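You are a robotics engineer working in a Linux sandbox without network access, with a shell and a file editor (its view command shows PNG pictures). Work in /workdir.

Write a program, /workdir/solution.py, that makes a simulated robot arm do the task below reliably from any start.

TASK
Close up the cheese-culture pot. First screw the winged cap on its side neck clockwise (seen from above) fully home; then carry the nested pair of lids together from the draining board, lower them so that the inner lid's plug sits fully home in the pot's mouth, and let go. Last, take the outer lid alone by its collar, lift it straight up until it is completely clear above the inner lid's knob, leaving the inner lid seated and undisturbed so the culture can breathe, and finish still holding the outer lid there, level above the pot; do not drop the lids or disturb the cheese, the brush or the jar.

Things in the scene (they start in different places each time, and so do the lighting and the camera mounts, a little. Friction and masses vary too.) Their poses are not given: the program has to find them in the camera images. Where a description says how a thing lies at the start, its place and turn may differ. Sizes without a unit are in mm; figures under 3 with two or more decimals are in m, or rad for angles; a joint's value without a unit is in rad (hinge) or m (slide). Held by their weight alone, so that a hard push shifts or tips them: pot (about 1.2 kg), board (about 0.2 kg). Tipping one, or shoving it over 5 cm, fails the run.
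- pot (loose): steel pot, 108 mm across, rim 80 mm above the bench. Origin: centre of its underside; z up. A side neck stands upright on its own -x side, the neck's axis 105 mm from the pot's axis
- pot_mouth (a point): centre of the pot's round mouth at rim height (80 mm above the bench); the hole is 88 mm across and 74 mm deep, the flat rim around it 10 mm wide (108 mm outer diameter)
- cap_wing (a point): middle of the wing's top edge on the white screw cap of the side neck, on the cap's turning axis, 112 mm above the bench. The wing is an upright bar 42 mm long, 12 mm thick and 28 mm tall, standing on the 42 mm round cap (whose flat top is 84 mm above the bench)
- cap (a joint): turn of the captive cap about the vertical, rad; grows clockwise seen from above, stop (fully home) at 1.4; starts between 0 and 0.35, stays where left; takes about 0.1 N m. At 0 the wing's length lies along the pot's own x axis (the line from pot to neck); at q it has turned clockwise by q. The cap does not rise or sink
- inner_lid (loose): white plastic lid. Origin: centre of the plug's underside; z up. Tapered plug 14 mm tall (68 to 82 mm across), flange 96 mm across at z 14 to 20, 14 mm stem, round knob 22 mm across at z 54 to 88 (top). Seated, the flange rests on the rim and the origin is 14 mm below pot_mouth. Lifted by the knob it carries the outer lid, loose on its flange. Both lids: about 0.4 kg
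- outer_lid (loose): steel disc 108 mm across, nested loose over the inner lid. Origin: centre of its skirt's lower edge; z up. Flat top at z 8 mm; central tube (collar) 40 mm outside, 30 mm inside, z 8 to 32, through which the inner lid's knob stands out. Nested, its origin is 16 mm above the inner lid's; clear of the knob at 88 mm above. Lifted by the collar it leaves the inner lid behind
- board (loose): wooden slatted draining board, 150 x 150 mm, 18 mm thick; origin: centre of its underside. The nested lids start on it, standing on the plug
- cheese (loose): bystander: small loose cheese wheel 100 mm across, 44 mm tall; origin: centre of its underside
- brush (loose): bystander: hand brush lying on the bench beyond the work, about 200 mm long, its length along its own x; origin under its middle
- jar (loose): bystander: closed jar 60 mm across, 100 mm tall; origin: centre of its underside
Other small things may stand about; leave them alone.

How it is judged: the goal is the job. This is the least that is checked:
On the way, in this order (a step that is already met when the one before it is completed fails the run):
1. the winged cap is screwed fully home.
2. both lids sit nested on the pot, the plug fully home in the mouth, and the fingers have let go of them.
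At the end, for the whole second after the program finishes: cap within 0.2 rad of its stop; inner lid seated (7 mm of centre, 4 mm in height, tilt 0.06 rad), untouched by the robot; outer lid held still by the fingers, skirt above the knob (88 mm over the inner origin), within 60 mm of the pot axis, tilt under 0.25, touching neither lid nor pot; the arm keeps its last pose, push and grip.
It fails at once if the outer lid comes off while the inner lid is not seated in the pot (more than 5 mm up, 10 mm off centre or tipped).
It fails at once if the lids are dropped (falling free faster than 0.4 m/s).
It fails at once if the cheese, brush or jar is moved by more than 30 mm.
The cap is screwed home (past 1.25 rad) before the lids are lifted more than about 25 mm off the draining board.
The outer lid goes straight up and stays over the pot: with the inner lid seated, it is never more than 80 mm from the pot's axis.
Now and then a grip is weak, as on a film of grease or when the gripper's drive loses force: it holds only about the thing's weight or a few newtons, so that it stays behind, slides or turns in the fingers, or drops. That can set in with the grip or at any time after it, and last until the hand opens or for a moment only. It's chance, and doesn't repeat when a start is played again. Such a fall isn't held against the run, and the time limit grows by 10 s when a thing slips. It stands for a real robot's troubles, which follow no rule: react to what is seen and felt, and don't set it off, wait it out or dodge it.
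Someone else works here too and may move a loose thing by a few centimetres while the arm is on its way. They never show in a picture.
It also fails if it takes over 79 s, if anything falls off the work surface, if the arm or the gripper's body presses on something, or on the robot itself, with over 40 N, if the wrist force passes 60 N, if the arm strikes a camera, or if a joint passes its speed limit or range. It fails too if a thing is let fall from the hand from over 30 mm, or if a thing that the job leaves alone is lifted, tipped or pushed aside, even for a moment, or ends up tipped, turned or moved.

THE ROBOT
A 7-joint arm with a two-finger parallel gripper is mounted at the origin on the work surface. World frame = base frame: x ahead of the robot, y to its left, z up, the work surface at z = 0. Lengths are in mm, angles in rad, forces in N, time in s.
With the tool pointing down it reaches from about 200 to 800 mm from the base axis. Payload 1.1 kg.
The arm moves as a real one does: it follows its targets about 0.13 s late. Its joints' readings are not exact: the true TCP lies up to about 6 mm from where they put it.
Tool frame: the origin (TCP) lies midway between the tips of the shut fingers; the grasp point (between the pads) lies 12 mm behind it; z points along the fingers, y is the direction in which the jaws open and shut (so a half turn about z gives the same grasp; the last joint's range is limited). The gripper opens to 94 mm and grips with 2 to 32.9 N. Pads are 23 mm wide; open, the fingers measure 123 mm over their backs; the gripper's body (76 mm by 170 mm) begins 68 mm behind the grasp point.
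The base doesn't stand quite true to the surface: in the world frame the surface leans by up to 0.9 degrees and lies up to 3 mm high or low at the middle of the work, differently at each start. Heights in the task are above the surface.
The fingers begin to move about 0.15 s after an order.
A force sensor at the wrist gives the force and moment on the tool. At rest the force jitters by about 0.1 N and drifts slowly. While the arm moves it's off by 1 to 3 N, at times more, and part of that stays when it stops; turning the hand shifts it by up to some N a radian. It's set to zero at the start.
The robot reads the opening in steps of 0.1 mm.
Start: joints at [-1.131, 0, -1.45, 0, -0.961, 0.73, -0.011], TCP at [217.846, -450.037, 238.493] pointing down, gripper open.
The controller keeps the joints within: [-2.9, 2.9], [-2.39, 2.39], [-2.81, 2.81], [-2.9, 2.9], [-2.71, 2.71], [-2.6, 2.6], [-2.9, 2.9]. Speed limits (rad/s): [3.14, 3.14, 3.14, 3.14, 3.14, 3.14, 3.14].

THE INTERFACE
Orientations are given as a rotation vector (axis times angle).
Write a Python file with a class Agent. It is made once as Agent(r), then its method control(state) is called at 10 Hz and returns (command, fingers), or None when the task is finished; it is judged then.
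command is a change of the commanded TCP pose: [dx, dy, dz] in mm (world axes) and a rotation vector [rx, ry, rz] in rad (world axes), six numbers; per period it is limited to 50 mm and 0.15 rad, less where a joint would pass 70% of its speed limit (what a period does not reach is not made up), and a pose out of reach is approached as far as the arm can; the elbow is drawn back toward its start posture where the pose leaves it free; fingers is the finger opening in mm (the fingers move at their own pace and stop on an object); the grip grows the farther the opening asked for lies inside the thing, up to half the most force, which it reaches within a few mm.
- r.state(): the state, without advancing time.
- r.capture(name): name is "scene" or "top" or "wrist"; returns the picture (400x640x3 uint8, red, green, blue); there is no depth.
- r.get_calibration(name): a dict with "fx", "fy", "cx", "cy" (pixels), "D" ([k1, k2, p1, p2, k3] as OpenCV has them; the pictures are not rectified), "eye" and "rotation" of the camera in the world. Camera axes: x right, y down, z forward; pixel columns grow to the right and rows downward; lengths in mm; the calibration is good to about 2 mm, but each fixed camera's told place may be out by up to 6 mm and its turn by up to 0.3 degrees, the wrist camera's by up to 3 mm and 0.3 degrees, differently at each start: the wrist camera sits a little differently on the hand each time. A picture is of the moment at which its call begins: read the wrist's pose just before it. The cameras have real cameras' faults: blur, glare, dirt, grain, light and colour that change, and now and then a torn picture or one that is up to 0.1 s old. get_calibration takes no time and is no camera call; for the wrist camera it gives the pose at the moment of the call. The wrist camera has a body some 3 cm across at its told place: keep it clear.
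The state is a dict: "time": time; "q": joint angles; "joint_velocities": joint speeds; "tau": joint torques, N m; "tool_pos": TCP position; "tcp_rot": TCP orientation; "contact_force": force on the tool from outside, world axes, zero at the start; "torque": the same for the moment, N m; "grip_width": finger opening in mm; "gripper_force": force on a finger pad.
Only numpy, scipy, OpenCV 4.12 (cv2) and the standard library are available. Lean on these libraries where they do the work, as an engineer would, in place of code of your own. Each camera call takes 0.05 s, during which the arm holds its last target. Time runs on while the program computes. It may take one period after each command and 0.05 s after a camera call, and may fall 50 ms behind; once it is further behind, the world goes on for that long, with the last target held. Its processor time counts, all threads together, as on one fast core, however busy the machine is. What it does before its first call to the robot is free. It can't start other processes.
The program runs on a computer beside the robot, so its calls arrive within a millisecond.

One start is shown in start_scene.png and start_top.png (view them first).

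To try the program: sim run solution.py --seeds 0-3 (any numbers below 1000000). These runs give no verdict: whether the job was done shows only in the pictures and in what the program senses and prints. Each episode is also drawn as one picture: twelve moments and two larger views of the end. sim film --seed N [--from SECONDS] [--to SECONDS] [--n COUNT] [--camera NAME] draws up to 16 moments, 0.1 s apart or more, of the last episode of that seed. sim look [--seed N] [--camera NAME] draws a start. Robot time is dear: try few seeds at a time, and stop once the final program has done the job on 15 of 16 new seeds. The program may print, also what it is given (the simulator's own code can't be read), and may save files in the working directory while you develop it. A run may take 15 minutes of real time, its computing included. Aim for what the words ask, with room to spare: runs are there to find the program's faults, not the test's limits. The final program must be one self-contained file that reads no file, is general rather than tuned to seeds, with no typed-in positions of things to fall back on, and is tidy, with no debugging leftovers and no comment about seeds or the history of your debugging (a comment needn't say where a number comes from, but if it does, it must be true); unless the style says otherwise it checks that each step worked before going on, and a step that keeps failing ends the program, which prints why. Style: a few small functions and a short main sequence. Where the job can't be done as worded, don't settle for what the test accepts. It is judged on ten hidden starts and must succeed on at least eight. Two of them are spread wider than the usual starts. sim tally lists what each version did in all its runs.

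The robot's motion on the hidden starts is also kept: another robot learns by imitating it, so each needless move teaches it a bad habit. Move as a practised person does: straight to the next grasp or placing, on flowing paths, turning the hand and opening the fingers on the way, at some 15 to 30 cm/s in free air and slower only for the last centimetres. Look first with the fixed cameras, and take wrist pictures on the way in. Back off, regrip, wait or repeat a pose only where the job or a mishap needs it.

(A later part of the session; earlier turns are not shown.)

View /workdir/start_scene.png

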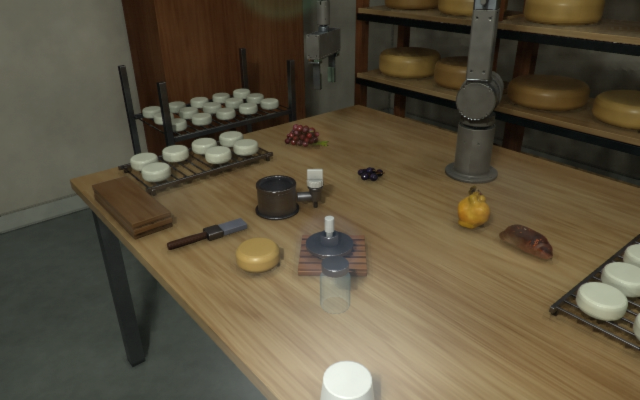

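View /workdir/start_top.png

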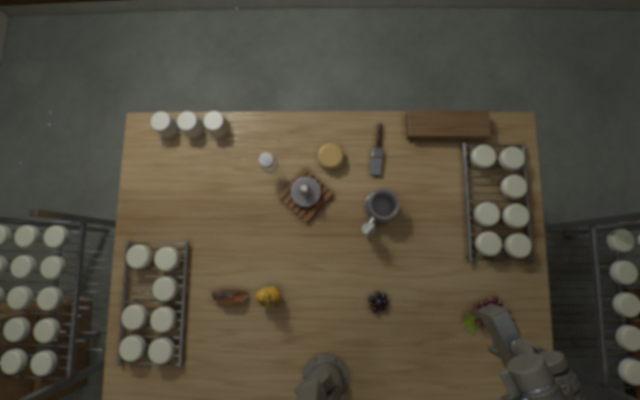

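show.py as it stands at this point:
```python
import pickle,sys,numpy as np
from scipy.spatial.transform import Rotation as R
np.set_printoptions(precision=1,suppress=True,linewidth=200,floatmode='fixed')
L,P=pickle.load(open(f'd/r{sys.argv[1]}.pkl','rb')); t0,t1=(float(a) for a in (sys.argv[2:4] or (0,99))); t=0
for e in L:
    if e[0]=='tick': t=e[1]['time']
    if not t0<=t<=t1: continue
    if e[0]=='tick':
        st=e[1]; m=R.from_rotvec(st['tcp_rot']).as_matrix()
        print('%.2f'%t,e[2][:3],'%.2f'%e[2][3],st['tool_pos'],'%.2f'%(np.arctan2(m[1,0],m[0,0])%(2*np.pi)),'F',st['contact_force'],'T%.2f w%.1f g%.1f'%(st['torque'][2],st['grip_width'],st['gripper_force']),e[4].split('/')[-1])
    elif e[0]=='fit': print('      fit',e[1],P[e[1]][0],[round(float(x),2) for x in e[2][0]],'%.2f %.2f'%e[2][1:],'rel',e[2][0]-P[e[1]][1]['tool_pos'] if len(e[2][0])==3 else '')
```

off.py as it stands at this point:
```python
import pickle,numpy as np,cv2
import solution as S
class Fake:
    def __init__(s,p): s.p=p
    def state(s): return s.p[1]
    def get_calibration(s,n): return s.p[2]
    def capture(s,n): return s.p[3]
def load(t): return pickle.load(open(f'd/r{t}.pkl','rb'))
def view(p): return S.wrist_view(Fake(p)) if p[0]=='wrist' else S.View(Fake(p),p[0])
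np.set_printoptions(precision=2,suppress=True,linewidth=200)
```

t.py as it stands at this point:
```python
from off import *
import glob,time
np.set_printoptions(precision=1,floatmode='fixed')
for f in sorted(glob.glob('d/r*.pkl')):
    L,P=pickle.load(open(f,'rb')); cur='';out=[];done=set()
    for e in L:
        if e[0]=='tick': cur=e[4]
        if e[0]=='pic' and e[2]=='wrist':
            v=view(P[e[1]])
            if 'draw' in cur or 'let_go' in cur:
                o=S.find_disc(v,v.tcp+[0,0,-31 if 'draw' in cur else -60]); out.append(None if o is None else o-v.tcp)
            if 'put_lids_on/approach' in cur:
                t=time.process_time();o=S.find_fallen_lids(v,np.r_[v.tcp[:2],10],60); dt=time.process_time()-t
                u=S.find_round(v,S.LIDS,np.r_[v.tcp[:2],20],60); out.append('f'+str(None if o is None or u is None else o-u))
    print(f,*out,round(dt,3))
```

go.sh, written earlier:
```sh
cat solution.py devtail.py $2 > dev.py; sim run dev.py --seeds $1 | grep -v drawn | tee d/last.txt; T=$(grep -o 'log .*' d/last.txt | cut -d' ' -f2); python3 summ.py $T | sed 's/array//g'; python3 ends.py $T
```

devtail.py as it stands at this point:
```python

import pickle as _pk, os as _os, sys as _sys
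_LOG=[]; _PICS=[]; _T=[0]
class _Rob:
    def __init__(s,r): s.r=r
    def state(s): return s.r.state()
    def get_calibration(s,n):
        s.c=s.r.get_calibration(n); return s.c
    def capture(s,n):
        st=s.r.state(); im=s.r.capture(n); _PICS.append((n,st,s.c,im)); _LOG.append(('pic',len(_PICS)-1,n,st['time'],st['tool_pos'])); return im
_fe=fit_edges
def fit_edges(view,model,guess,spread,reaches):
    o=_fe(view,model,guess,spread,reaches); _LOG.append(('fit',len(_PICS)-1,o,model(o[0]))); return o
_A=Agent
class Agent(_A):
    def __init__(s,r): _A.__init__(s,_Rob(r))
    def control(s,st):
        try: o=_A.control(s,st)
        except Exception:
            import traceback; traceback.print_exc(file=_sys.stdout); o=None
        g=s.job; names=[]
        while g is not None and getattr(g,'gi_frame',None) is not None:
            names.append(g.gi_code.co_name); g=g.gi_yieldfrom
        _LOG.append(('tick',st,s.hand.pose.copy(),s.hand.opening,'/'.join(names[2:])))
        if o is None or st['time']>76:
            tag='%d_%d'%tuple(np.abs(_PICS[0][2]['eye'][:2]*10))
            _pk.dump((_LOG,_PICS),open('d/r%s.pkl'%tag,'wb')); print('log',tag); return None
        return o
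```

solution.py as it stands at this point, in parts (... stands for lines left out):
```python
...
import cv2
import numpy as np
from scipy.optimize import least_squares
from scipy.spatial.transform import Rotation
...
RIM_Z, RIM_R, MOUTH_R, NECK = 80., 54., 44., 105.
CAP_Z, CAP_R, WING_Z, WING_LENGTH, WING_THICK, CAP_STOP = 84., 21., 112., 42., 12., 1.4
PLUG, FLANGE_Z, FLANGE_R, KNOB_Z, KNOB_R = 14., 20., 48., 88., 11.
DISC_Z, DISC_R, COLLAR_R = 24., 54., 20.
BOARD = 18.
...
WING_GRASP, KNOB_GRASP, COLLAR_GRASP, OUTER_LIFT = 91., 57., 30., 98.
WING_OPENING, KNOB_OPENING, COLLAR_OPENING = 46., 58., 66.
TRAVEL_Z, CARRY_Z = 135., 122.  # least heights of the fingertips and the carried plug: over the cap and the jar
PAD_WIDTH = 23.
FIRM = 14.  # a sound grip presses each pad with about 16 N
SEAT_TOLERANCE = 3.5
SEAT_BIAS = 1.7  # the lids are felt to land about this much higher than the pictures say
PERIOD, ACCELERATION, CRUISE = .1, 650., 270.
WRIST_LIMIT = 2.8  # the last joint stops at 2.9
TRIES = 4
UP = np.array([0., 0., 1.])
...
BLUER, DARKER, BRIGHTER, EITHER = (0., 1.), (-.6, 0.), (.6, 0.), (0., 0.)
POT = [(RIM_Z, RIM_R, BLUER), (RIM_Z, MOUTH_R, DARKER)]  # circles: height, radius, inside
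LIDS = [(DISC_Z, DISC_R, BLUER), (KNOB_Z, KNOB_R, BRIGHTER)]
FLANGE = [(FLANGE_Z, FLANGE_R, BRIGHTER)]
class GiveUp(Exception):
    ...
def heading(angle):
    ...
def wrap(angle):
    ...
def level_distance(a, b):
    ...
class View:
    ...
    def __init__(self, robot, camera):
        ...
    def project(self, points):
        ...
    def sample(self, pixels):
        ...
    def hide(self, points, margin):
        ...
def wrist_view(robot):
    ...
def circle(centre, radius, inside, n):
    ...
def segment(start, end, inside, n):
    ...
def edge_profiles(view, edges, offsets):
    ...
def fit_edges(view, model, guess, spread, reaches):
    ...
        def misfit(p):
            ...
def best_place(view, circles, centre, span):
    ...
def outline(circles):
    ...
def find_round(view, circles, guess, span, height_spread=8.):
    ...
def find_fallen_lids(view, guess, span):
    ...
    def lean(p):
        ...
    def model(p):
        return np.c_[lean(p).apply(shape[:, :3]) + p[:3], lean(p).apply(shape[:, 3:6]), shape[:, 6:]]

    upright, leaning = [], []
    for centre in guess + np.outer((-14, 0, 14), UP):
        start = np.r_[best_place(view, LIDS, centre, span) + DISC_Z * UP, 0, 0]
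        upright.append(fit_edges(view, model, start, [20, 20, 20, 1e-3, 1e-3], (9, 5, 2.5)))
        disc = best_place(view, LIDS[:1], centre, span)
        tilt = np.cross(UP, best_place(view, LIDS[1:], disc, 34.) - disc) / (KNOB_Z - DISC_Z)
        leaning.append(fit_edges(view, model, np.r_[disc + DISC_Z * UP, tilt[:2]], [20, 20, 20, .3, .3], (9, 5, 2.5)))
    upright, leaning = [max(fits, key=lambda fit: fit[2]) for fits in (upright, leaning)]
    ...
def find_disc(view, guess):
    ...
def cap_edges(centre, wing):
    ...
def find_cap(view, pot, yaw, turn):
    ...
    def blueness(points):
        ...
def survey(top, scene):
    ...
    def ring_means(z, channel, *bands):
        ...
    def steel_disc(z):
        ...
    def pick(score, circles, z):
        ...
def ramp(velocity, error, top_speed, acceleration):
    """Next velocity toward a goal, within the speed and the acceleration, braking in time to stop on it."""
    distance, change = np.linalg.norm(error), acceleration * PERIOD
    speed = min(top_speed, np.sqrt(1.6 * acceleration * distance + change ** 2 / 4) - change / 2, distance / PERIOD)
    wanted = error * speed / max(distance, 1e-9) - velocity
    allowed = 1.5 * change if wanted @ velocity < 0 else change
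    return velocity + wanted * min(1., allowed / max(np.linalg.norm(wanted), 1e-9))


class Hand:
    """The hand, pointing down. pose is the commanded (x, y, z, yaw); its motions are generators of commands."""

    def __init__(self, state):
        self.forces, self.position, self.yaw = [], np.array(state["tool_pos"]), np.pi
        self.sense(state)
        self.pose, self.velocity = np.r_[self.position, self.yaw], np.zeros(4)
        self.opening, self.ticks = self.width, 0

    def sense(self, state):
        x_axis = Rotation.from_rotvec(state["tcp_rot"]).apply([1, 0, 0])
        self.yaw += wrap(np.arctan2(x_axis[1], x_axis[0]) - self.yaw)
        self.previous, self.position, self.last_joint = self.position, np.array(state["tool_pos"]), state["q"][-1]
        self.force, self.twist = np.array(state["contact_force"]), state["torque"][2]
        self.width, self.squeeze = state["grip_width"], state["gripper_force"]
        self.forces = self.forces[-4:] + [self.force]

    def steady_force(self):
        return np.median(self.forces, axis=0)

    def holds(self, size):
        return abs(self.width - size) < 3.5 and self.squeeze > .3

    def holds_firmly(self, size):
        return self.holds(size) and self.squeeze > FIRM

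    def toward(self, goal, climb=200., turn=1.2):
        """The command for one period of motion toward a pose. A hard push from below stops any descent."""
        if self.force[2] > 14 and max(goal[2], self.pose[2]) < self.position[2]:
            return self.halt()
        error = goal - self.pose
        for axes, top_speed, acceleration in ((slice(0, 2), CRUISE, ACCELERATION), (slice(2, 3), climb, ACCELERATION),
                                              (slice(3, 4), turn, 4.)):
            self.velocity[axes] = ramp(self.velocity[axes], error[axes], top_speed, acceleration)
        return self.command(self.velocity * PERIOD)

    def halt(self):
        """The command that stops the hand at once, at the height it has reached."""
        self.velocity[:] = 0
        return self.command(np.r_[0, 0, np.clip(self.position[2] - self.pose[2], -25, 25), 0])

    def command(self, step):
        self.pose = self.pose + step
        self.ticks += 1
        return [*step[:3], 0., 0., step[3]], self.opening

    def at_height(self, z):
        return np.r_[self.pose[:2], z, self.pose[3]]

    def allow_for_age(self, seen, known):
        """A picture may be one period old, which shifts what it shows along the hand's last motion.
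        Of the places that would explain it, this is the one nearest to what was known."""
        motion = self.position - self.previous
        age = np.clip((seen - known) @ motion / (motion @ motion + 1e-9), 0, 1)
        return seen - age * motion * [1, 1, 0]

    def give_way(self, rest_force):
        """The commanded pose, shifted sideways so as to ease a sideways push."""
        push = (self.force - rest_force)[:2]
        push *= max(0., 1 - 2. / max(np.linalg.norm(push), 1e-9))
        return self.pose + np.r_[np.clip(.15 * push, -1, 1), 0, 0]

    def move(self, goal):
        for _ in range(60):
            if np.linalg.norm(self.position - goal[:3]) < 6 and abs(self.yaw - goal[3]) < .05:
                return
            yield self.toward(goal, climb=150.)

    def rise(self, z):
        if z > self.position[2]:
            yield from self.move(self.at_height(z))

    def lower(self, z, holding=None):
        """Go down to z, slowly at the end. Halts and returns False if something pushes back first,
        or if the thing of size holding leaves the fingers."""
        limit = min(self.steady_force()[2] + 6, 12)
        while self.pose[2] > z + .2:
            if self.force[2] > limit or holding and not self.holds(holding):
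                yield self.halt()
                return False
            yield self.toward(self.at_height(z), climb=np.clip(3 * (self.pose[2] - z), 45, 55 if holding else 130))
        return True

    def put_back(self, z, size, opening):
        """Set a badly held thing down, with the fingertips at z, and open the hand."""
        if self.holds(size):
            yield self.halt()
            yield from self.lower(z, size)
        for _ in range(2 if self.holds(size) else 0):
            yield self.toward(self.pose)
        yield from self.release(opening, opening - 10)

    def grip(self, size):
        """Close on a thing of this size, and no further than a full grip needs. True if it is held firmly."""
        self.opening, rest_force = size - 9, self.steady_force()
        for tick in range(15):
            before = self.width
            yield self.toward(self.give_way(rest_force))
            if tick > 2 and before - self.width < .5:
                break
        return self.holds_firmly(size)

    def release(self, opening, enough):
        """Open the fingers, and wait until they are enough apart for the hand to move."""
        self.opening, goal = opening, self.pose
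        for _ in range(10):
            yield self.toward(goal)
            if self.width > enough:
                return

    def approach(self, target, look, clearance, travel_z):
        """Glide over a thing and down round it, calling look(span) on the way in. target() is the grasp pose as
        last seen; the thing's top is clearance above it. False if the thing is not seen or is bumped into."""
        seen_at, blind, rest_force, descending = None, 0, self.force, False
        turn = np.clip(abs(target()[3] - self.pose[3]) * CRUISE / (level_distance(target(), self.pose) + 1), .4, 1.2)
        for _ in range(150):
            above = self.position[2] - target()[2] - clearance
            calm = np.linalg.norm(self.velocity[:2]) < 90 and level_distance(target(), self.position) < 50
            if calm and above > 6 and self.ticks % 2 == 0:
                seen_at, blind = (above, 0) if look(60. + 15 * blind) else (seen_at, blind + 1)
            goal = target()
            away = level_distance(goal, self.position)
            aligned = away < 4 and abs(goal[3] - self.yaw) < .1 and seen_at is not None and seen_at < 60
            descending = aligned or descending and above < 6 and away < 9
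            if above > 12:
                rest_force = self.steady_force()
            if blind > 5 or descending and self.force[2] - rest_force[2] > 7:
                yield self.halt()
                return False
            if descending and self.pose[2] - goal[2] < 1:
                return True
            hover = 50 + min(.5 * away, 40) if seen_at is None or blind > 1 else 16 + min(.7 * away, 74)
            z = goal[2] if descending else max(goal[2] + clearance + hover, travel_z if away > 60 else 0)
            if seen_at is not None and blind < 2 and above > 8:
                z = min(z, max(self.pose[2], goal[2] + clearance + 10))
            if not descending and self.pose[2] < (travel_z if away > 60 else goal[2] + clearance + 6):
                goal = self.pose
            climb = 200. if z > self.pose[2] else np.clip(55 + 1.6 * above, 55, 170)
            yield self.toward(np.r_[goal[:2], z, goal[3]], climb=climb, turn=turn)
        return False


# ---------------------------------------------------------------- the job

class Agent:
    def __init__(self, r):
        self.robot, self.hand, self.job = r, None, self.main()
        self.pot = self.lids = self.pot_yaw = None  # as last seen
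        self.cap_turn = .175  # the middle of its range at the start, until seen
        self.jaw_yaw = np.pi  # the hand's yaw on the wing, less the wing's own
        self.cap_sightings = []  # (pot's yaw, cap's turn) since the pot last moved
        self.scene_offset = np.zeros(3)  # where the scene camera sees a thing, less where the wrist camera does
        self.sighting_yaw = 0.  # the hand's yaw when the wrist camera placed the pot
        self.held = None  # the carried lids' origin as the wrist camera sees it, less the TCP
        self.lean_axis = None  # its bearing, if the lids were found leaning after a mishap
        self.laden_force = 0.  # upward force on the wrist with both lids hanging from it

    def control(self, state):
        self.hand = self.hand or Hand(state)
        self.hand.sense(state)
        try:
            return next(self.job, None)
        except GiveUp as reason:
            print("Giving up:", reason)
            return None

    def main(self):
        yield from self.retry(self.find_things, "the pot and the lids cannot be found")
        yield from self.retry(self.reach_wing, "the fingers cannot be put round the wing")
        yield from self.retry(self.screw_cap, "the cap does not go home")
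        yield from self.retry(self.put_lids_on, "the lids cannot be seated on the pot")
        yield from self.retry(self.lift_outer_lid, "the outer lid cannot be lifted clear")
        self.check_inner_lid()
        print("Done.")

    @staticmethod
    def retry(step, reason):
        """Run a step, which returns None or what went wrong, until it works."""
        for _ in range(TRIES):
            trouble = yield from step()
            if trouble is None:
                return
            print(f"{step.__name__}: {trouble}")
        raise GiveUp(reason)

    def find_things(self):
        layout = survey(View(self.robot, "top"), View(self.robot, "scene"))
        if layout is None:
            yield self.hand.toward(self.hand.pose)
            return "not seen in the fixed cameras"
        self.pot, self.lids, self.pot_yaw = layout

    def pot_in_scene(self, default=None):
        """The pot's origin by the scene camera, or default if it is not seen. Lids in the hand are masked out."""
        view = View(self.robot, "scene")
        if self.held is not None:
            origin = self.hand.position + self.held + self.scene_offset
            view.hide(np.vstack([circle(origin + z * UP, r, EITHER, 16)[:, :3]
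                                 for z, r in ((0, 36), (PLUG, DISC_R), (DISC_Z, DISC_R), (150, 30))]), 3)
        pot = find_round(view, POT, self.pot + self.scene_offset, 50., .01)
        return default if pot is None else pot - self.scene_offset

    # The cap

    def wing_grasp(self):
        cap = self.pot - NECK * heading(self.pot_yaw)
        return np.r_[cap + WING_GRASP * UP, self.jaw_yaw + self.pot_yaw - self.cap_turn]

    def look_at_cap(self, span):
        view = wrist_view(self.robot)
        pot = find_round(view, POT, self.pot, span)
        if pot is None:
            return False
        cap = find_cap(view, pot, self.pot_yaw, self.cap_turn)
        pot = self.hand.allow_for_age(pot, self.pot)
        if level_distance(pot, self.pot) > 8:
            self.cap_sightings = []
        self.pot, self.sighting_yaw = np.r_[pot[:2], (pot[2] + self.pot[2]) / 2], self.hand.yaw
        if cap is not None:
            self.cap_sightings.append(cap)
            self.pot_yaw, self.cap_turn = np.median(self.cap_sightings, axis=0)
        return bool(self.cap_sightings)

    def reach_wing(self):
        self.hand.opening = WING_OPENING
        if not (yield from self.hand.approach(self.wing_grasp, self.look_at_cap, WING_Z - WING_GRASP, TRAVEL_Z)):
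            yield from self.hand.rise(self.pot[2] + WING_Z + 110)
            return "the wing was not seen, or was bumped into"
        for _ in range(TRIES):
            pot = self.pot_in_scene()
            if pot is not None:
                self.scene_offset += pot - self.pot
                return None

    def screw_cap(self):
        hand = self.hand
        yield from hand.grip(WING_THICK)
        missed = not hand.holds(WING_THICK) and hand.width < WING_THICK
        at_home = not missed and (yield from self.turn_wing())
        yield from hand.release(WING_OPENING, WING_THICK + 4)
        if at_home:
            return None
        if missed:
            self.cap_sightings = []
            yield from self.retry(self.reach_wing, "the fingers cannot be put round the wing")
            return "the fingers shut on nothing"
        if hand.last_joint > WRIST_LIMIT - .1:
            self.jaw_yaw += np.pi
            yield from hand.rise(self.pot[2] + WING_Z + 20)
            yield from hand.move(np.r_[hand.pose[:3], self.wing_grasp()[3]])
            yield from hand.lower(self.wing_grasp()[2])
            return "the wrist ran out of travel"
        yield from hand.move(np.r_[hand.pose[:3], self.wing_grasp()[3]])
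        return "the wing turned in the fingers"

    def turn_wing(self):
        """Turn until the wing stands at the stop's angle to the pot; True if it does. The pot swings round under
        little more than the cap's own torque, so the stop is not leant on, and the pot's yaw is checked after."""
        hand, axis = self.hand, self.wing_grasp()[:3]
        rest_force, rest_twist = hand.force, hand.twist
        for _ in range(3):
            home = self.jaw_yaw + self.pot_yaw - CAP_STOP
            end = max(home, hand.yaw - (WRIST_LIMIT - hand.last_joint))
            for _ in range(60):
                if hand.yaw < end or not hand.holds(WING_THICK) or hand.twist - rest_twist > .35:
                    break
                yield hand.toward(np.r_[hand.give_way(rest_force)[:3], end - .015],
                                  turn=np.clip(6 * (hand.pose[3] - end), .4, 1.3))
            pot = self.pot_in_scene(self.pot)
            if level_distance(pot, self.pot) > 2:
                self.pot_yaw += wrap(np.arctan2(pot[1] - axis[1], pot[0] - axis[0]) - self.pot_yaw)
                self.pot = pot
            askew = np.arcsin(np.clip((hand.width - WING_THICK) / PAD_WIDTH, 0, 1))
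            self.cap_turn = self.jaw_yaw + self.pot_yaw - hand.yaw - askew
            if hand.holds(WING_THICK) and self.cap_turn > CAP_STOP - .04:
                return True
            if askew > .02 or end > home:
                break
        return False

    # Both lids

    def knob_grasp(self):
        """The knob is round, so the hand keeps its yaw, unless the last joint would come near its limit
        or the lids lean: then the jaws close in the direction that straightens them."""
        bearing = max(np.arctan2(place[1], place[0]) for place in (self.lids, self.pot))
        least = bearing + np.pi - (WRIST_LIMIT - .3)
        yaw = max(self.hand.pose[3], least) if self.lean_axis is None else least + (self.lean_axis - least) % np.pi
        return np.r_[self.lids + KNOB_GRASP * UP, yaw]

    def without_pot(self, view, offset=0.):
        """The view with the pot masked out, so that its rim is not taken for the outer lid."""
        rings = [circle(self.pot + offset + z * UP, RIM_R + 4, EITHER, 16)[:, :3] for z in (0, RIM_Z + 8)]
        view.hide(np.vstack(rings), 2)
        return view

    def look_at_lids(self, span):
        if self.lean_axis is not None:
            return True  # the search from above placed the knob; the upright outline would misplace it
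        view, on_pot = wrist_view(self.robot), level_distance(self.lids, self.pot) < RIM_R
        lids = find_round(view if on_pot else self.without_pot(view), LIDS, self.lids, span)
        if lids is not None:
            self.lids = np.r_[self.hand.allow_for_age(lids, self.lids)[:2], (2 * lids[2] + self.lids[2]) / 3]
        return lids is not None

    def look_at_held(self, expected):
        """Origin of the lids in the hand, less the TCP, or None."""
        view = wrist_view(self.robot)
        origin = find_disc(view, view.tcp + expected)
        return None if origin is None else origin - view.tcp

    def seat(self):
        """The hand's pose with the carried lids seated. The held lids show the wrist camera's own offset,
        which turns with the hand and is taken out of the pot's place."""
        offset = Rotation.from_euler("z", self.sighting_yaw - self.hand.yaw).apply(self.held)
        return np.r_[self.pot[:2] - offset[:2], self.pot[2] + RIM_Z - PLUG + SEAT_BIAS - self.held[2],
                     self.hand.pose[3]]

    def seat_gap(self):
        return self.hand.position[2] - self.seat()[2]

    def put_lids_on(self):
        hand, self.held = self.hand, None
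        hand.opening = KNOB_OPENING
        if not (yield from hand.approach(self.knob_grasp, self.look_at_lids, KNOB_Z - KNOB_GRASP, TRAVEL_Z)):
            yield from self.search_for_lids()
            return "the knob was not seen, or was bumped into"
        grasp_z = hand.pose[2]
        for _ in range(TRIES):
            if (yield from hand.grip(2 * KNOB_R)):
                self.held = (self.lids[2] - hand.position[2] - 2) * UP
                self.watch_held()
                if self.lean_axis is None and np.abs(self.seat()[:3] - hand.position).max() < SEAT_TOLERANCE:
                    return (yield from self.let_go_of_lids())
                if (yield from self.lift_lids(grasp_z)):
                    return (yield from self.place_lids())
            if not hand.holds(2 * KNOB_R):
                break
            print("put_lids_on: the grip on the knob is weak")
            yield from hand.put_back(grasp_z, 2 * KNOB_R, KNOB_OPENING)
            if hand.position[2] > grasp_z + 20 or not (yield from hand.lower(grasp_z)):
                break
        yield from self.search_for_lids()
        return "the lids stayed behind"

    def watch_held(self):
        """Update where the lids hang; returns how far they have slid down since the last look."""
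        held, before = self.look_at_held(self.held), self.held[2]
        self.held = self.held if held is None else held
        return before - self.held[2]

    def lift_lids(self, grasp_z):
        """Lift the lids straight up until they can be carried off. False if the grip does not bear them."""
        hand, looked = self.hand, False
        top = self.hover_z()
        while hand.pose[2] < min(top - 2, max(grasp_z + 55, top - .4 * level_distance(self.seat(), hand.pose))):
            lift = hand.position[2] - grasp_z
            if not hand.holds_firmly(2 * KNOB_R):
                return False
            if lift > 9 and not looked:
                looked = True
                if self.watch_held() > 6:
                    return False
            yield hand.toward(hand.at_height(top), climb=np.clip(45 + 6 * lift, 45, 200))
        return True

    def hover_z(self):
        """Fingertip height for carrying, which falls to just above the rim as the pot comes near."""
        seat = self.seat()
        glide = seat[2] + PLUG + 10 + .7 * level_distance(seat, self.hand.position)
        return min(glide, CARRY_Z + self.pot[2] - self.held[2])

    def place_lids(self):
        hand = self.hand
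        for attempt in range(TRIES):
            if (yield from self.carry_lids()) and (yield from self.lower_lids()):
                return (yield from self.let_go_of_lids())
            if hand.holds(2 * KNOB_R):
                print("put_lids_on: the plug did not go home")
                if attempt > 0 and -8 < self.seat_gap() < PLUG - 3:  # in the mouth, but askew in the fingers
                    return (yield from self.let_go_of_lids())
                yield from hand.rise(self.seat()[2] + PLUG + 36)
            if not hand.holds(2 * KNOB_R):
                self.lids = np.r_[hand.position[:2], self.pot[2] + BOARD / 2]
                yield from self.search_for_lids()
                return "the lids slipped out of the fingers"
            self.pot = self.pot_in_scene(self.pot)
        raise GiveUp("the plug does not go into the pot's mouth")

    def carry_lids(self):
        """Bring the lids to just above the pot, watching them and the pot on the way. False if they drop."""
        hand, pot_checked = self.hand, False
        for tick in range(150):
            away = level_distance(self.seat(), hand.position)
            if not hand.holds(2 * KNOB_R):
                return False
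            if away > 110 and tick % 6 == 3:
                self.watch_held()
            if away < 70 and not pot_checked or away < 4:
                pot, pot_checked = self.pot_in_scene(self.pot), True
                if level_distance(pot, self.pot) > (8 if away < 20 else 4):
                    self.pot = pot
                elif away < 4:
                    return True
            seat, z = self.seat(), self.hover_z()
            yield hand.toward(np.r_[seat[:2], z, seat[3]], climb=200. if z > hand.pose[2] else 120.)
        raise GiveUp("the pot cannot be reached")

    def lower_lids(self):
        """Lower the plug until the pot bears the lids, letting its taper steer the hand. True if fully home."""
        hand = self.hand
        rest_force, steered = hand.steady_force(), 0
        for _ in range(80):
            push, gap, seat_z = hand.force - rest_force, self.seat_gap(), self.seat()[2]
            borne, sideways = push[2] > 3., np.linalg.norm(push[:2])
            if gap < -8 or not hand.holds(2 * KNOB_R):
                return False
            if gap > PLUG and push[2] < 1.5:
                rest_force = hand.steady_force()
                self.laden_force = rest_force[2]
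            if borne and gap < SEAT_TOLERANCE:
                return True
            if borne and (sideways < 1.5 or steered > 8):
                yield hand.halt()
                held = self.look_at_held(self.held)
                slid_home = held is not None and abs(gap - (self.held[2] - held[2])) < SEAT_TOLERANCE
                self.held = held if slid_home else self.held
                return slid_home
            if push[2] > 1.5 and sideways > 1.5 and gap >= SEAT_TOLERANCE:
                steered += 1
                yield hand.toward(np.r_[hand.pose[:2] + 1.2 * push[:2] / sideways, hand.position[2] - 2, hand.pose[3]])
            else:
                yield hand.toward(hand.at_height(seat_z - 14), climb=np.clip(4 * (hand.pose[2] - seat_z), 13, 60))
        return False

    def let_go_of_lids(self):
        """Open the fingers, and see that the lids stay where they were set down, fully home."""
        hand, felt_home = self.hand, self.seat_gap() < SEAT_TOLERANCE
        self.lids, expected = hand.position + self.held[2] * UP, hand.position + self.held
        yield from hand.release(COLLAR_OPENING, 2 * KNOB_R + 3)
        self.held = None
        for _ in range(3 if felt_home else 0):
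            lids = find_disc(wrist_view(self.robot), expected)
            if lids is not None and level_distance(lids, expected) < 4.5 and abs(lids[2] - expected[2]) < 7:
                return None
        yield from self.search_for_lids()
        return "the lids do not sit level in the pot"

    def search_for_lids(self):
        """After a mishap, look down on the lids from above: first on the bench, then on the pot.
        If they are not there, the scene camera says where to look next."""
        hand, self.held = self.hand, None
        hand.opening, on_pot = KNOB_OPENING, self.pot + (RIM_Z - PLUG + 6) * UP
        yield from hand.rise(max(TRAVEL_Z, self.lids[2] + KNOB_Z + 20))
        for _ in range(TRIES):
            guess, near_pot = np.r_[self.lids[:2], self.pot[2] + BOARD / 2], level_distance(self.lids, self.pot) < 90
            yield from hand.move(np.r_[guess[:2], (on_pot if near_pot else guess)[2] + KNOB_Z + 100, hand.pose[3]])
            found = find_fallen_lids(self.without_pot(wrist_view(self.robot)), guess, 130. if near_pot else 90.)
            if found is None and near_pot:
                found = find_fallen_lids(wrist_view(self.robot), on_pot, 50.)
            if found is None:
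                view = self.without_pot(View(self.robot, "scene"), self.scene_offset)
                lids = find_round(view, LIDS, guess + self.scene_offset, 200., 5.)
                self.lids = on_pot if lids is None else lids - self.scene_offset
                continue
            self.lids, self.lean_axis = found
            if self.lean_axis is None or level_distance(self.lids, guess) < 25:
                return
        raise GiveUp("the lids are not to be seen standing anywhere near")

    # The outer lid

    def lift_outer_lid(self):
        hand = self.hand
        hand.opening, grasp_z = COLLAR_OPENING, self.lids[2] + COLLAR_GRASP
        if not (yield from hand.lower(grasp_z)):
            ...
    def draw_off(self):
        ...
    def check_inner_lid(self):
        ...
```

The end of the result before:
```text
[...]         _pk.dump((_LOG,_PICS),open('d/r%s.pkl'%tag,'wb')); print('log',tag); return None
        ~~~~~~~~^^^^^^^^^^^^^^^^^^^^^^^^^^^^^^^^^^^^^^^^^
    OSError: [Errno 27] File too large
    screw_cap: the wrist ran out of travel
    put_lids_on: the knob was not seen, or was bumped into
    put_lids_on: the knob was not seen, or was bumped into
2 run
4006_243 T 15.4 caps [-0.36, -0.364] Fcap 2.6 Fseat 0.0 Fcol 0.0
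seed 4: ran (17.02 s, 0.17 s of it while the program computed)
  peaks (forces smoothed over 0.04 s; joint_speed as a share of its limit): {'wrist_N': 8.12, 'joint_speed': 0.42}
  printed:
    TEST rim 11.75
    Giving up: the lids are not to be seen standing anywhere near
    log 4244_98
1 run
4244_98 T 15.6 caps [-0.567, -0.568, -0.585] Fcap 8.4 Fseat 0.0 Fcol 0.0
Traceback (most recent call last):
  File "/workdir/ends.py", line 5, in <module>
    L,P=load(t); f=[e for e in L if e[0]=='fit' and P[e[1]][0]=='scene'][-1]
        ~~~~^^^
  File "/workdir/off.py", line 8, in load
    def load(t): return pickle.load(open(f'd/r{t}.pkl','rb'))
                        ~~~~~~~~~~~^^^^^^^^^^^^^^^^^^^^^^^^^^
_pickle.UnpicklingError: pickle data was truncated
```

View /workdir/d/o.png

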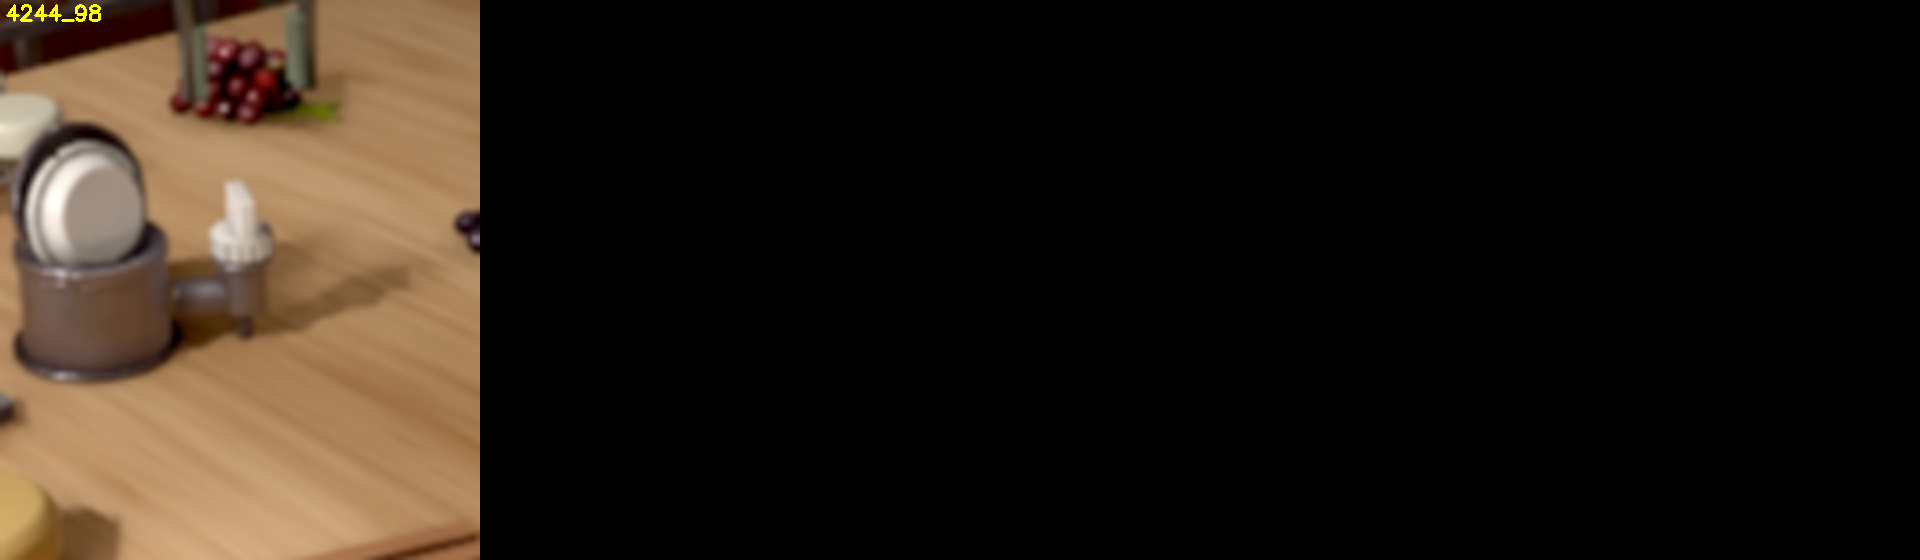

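```bash
cd /workdir; sim film --seed 7 --from 13.6 --to 15.2 --n 8 --camera wrist; sim film --seed 8 --from 4 --to 26 --n 12 --camera wrist; python3 show.py 4006_243 9.2 12 | grep -v fit
```

```text
picture: /workdir/pics/part_5_7.png
picture: /workdir/pics/part_6_8.png
9.20 [ 512.5 -180.7   91.4] 1.36 [ 512.5 -181.6  104.9] 1.37 F [ 0.3 -0.3 -0.3] T0.01 w58.0 g0.0 approach
9.30 [ 512.5 -180.7   85.9] 1.36 [ 512.4 -181.6   98.8] 1.37 F [-0.1 -0.4  0.0] T-0.00 w58.0 g0.0 approach
9.40 [ 512.5 -180.7   80.7] 1.36 [ 512.5 -181.6   93.3] 1.36 F [-0.1 -0.2 -0.0] T0.00 w58.0 g0.0 approach
9.50 [ 512.5 -180.7   80.7] 1.36 [ 512.5 -181.6   87.8] 1.36 F [-0.2 -0.5  0.3] T0.00 w58.0 g0.0 grip
9.60 [ 512.5 -180.7   80.7] 1.36 [ 512.2 -181.5   82.9] 1.36 F [-0.1  0.3  0.0] T-0.00 w58.0 g0.0 grip
9.70 [ 512.5 -180.7   80.7] 1.36 [ 512.1 -181.5   81.3] 1.36 F [ 0.1 -0.4  0.2] T-0.00 w53.5 g0.0 grip
9.80 [ 512.5 -180.7   80.7] 1.36 [ 512.4 -181.6   81.4] 1.36 F [-0.0 -0.5  0.2] T-0.01 w35.9 g0.0 grip
9.90 [ 512.5 -180.7   80.7] 1.36 [ 512.4 -181.6   81.3] 1.36 F [ 0.3 -0.4 -0.9] T-0.01 w21.5 g16.5 grip
10.00 [ 512.5 -180.7   85.6] 1.36 [ 512.4 -181.6   81.4] 1.36 F [-0.3 -0.2 -0.6] T-0.00 w21.5 g16.5 lift_lids
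10.15 [ 512.5 -180.7   81.3] 1.36 [ 512.4 -181.6   81.3] 1.36 F [-0.7 -0.3 -0.4] T0.01 w21.8 g6.3 put_back
10.25 [ 512.5 -180.7   80.7] 1.36 [ 512.2 -181.5   81.3] 1.36 F [-0.5 -0.2 -0.6] T-0.00 w21.8 g6.2 lower
10.35 [ 512.5 -180.7   80.7] 1.36 [ 512.2 -181.5   81.4] 1.36 F [-0.3 -0.2 -0.4] T0.01 w21.8 g6.2 put_back
10.45 [ 512.5 -180.7   80.7] 1.36 [ 512.2 -181.5   81.4] 1.36 F [-0.3 -0.4 -0.3] T0.01 w21.8 g6.2 put_back
10.55 [ 512.5 -180.7   80.7] 1.36 [ 512.2 -181.5   81.4] 1.36 F [-0.2 -0.4 -0.3] T0.01 w21.8 g6.2 release
10.65 [ 512.5 -180.7   80.7] 1.36 [ 512.2 -181.5   81.4] 1.36 F [-0.2 -0.3 -0.4] T0.00 w21.8 g6.2 release
10.75 [ 512.5 -180.7   80.7] 1.36 [ 512.2 -181.5   81.4] 1.36 F [-0.3 -0.2  0.1] T0.01 w26.2 g0.0 release
10.85 [ 512.5 -180.7   80.7] 1.36 [ 512.2 -181.5   81.4] 1.36 F [-0.1 -0.1  0.1] T-0.00 w43.9 g0.0 release
10.95 [ 512.5 -180.7   80.7] 1.36 [ 512.2 -181.5   81.4] 1.36 F [-0.0 -0.2  0.0] T0.00 w56.2 g0.0 grip
11.05 [ 512.5 -180.7   80.7] 1.36 [ 512.3 -181.5   81.4] 1.36 F [ 0.0 -0.2  0.1] T0.01 w57.7 g0.0 grip
11.15 [ 512.5 -180.7   80.7] 1.36 [ 512.3 -181.5   81.4] 1.36 F [-0.0 -0.2  0.1] T-0.01 w53.5 g0.0 grip
11.25 [ 512.5 -180.7   80.7] 1.36 [ 512.3 -181.5   81.4] 1.36 F [-0.1 -0.2  0.0] T0.00 w35.9 g0.0 grip
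11.35 [ 512.5 -180.7   80.7] 1.36 [ 512.3 -181.5   81.4] 1.36 F [-0.9 -0.1  0.9] T0.00 w21.5 g16.4 grip
11.45 [ 512.5 -180.7   85.6] 1.36 [ 512.3 -181.6   81.4] 1.36 F [-0.7 -0.1  0.8] T0.01 w21.5 g16.4 lift_lids
11.60 [ 512.5 -180.7   90.5] 1.36 [ 512.3 -181.6   81.4] 1.36 F [-0.7 -0.2  0.9] T0.00 w21.5 g16.4 lift_lids
11.70 [ 512.5 -180.7   95.4] 1.36 [ 512.0 -181.5   81.4] 1.36 F [ 0.9 -0.6 -3.2] T-0.01 w21.5 g16.4 lift_lids
11.80 [ 512.5 -180.7  102.1] 1.36 [ 509.3 -180.5   84.3] 1.36 F [-0.7 -0.4 -4.5] T0.01 w21.5 g16.4 lift_lids
11.90 [ 512.5 -180.7  112.9] 1.36 [ 510.9 -180.5   91.4] 1.36 F [-0.2  0.5 -3.8] T0.00 w21.5 g16.4 lift_lids
```

View /workdir/pics/part_5_7.png

View /workdir/pics/part_6_8.png

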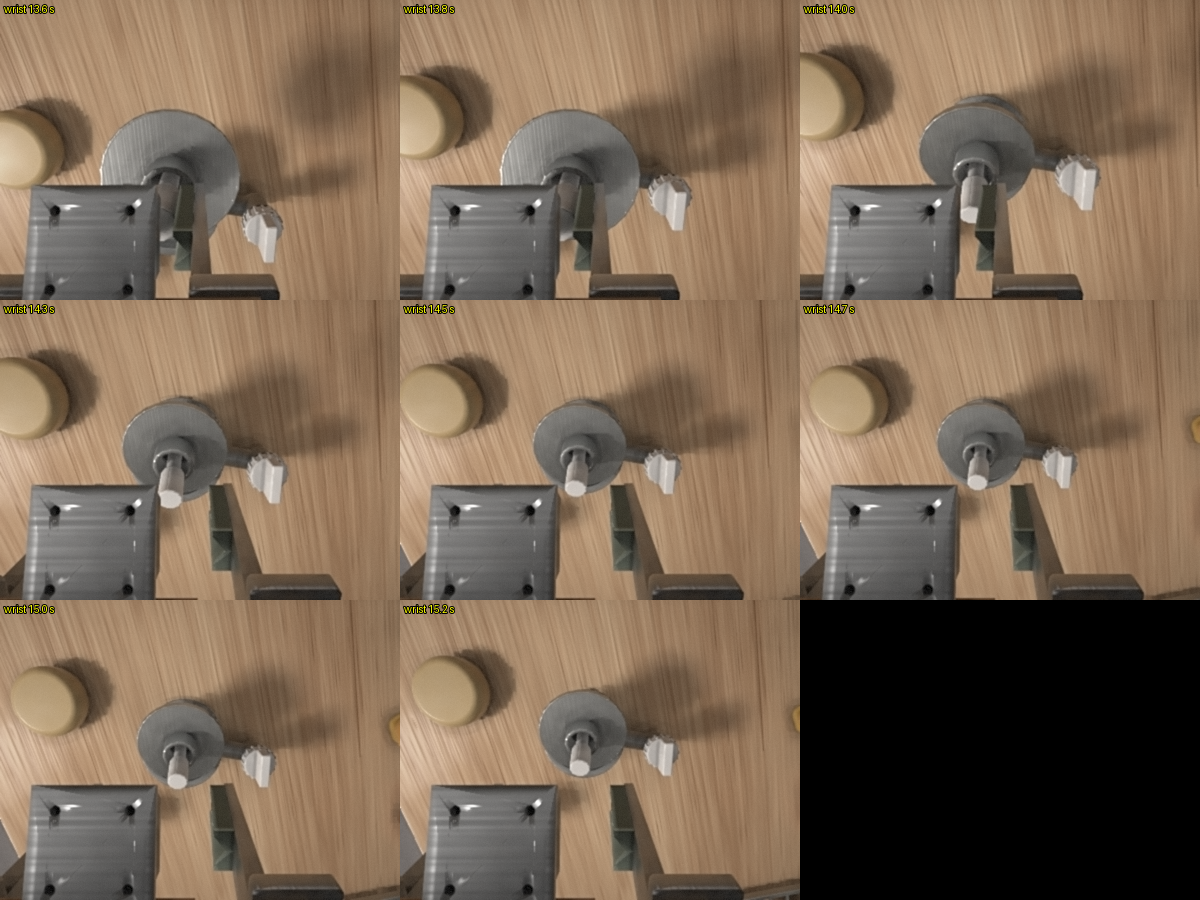

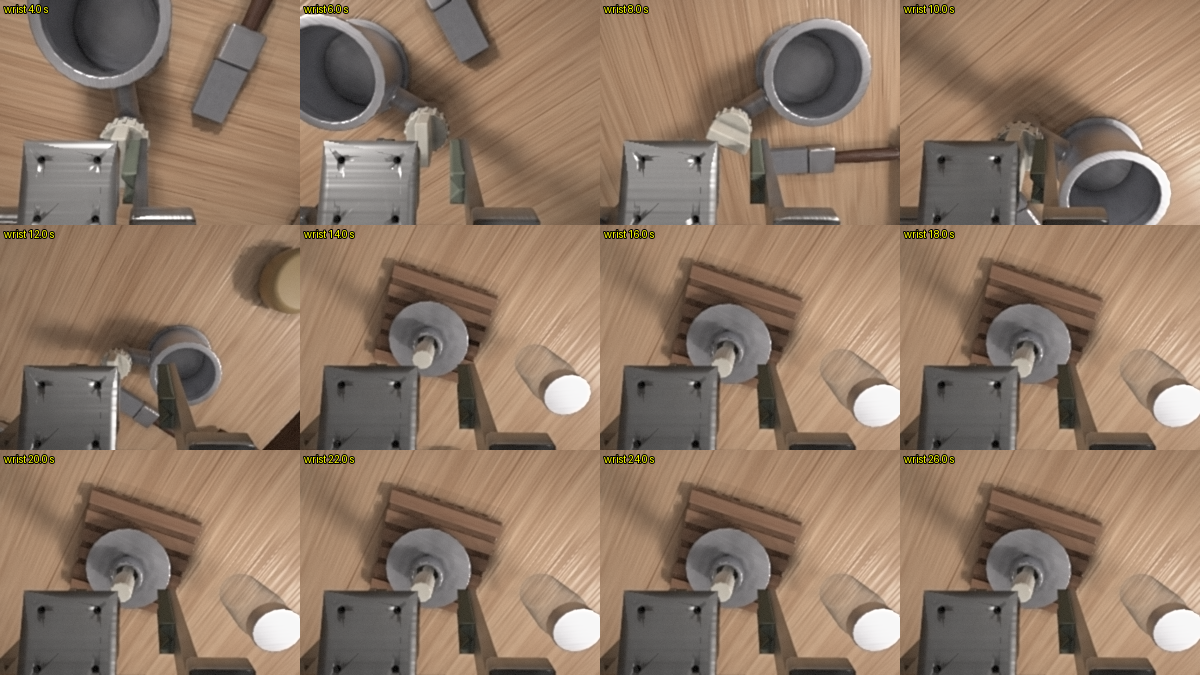

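```bash
cd /workdir; python3 - <<'E'
exec(open('ed.py').read())
rep('''        self.pose = self.pose + step
        self.ticks += 1
''','''        self.pose = self.pose + step
        self.ticks += 1
        self.still = np.where(np.abs(step) < [.5, .5, .5, .005], self.still + 1, 0)
        # The arm does not make up what it could not reach: once it has settled, count from where it is.
        actual = np.r_[self.position, self.yaw]
        lost = (self.still > 6) & (np.abs(actual - self.pose) > [2.8, 2.8, 7, .04]) & (np.linalg.norm(self.force) < 6)
        self.pose, self.still = np.where(lost, actual, self.pose), np.where(lost, 0, self.still)
''')
rep("        self.opening, self.ticks = self.width, 0\n","        self.opening, self.ticks, self.still = self.width, 0, np.zeros(4)\n")
rep('''        leaning.append(fit_edges(view, model, np.r_[disc + DISC_Z * UP, tilt[:2]], [20, 20, 20, .3, .3], (9, 5, 2.5)))
''','''        for scale in (1, 2):  # the end of the knob that was found may be its lower one
            start = np.r_[disc + DISC_Z * UP, scale * tilt[:2]]
            leaning.append(fit_edges(view, model, start, [20, 20, 20, .3, .3], (9, 5, 2.5)))
''')
between("        for _ in range(TRIES):\n            guess, near_pot","    # The outer lid",'''        for _ in range(TRIES):
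            guess, near_pot = np.r_[self.lids[:2], self.pot[2] + BOARD / 2], level_distance(self.lids, self.pot) < 90
            overhead = (on_pot if near_pot else guess)[2] + KNOB_Z + 90
            yield from hand.move(np.r_[(guess + 45 * heading(hand.pose[3]))[:2], overhead, hand.pose[3]])
            found = find_fallen_lids(self.without_pot(wrist_view(self.robot)), guess, 130. if near_pot else 90.)
            if found is None and near_pot:
                found = find_fallen_lids(wrist_view(self.robot), on_pot, 50.)
            if found is None:
                view = self.without_pot(View(self.robot, "scene"), self.scene_offset)
                lids = find_round(view, LIDS, guess + self.scene_offset, 200., 5.)
                self.lids = on_pot if lids is None else lids - self.scene_offset
                continue
            self.lids, self.lean_axis = found
            if self.lean_axis is None or level_distance(self.lids, guess) < 40:
                return
        raise GiveUp("the lids are not to be seen standing anywhere near")

''')
save()
E
cat > t.py <<'E'
from off import *
L,P=load('4006_243')
for e in L:
    if e[0]=='fit' and len(e[2][0])==5 and e[1] in (len(P)-2,): print(e[1],e[2])
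v=view(P[-2]); print(S.find_fallen_lids(v,np.array([628,135,76.]),50))
E
python3 t.py
sed -i "s/^_LOG=\[\]/_LOG=[]/; s/st\['time'\]>76/st['time']>45/" devtail.py
(cat drop.py; echo "MODES={4006:'rim',4627:'rim',4227:'rim'}") | sed "s/away<45/away<80/; s/n<3:/n<2:/" > d/m.py; bash go.sh 5-7 d/m.py 2>&1 | grep -v "^   [psc][oc][ten]"
```

View /workdir/d/o.png

```text
25 (array([626.02, 125.31, 107.38,  -0.  ,  -0.  ]), np.float64(0.9775280898876404), np.float64(0.6179775280898876))
25 (array([625.27, 122.45, 108.84,  -0.34,   0.08]), np.float64(0.9887640449438202), np.float64(0.6741573033707865))
25 (array([626.09, 125.31, 107.16,  -0.  ,  -0.  ]), np.float64(0.9775280898876404), np.float64(0.6179775280898876))
25 (array([625.33, 122.59, 109.36,  -0.33,   0.08]), np.float64(0.9887640449438202), np.float64(0.6629213483146067))
25 (array([626.06, 125.31, 107.34,  -0.  ,  -0.  ]), np.float64(0.9775280898876404), np.float64(0.6179775280898876))
25 (array([625.83, 124.93, 112.86,  -0.11,   0.  ]), np.float64(0.9887640449438202), np.float64(0.6404494382022472))
None
seed 5: ran (27.14 s, 0.54 s of it while the program computed)
  peaks (forces smoothed over 0.04 s; joint_speed as a share of its limit): {'wrist_N': 5.3, 'joint_speed': 0.42}
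  printed:
    TEST rim 14.8
    put_lids_on: the lids slipped out of the fingers
    put_lids_on: the lids stayed behind
    put_lids_on: the knob was not seen, or was bumped into
    put_lids_on: the knob was not seen, or was bumped into
    Giving up: the lids cannot be seated on the pot
    log 4227_40
seed 6: ran (22.26 s, 0.36 s of it while the program computed)
  peaks (forces smoothed over 0.04 s; joint_speed as a share of its limit): {'wrist_N': 15.97, 'joint_speed': 0.42}
  printed:
    TEST rim 11.25
    put_lids_on: the lids slipped out of the fingers
    put_lids_on: the knob was not seen, or was bumped into
    put_lids_on: the knob was not seen, or was bumped into
    put_lids_on: the knob was not seen, or was bumped into
    Giving up: the lids cannot be seated on the pot
    log 4627_174
seed 7: ran (16.05 s, 0.35 s of it while the program computed)
  peaks (forces smoothed over 0.04 s; joint_speed as a share of its limit): {'wrist_N': 4.53, 'joint_speed': 0.42}
  printed:
    TEST rim 12.45
    Giving up: the lids are not to be seen standing anywhere near
    log 4006_243
3 run
4227_40 T 25.6 caps [-0.279, -0.281, -0.28] Fcap 3.2 Fseat 0.0 Fcol 0.0
4627_174 T 20.7 caps [-0.162, -0.171, -0.172] Fcap 3.2 Fseat 0.0 Fcol 0.0
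4006_243 T 14.0 caps [-0.36, -0.364] Fcap 2.6 Fseat 0.0 Fcol 0.0
```

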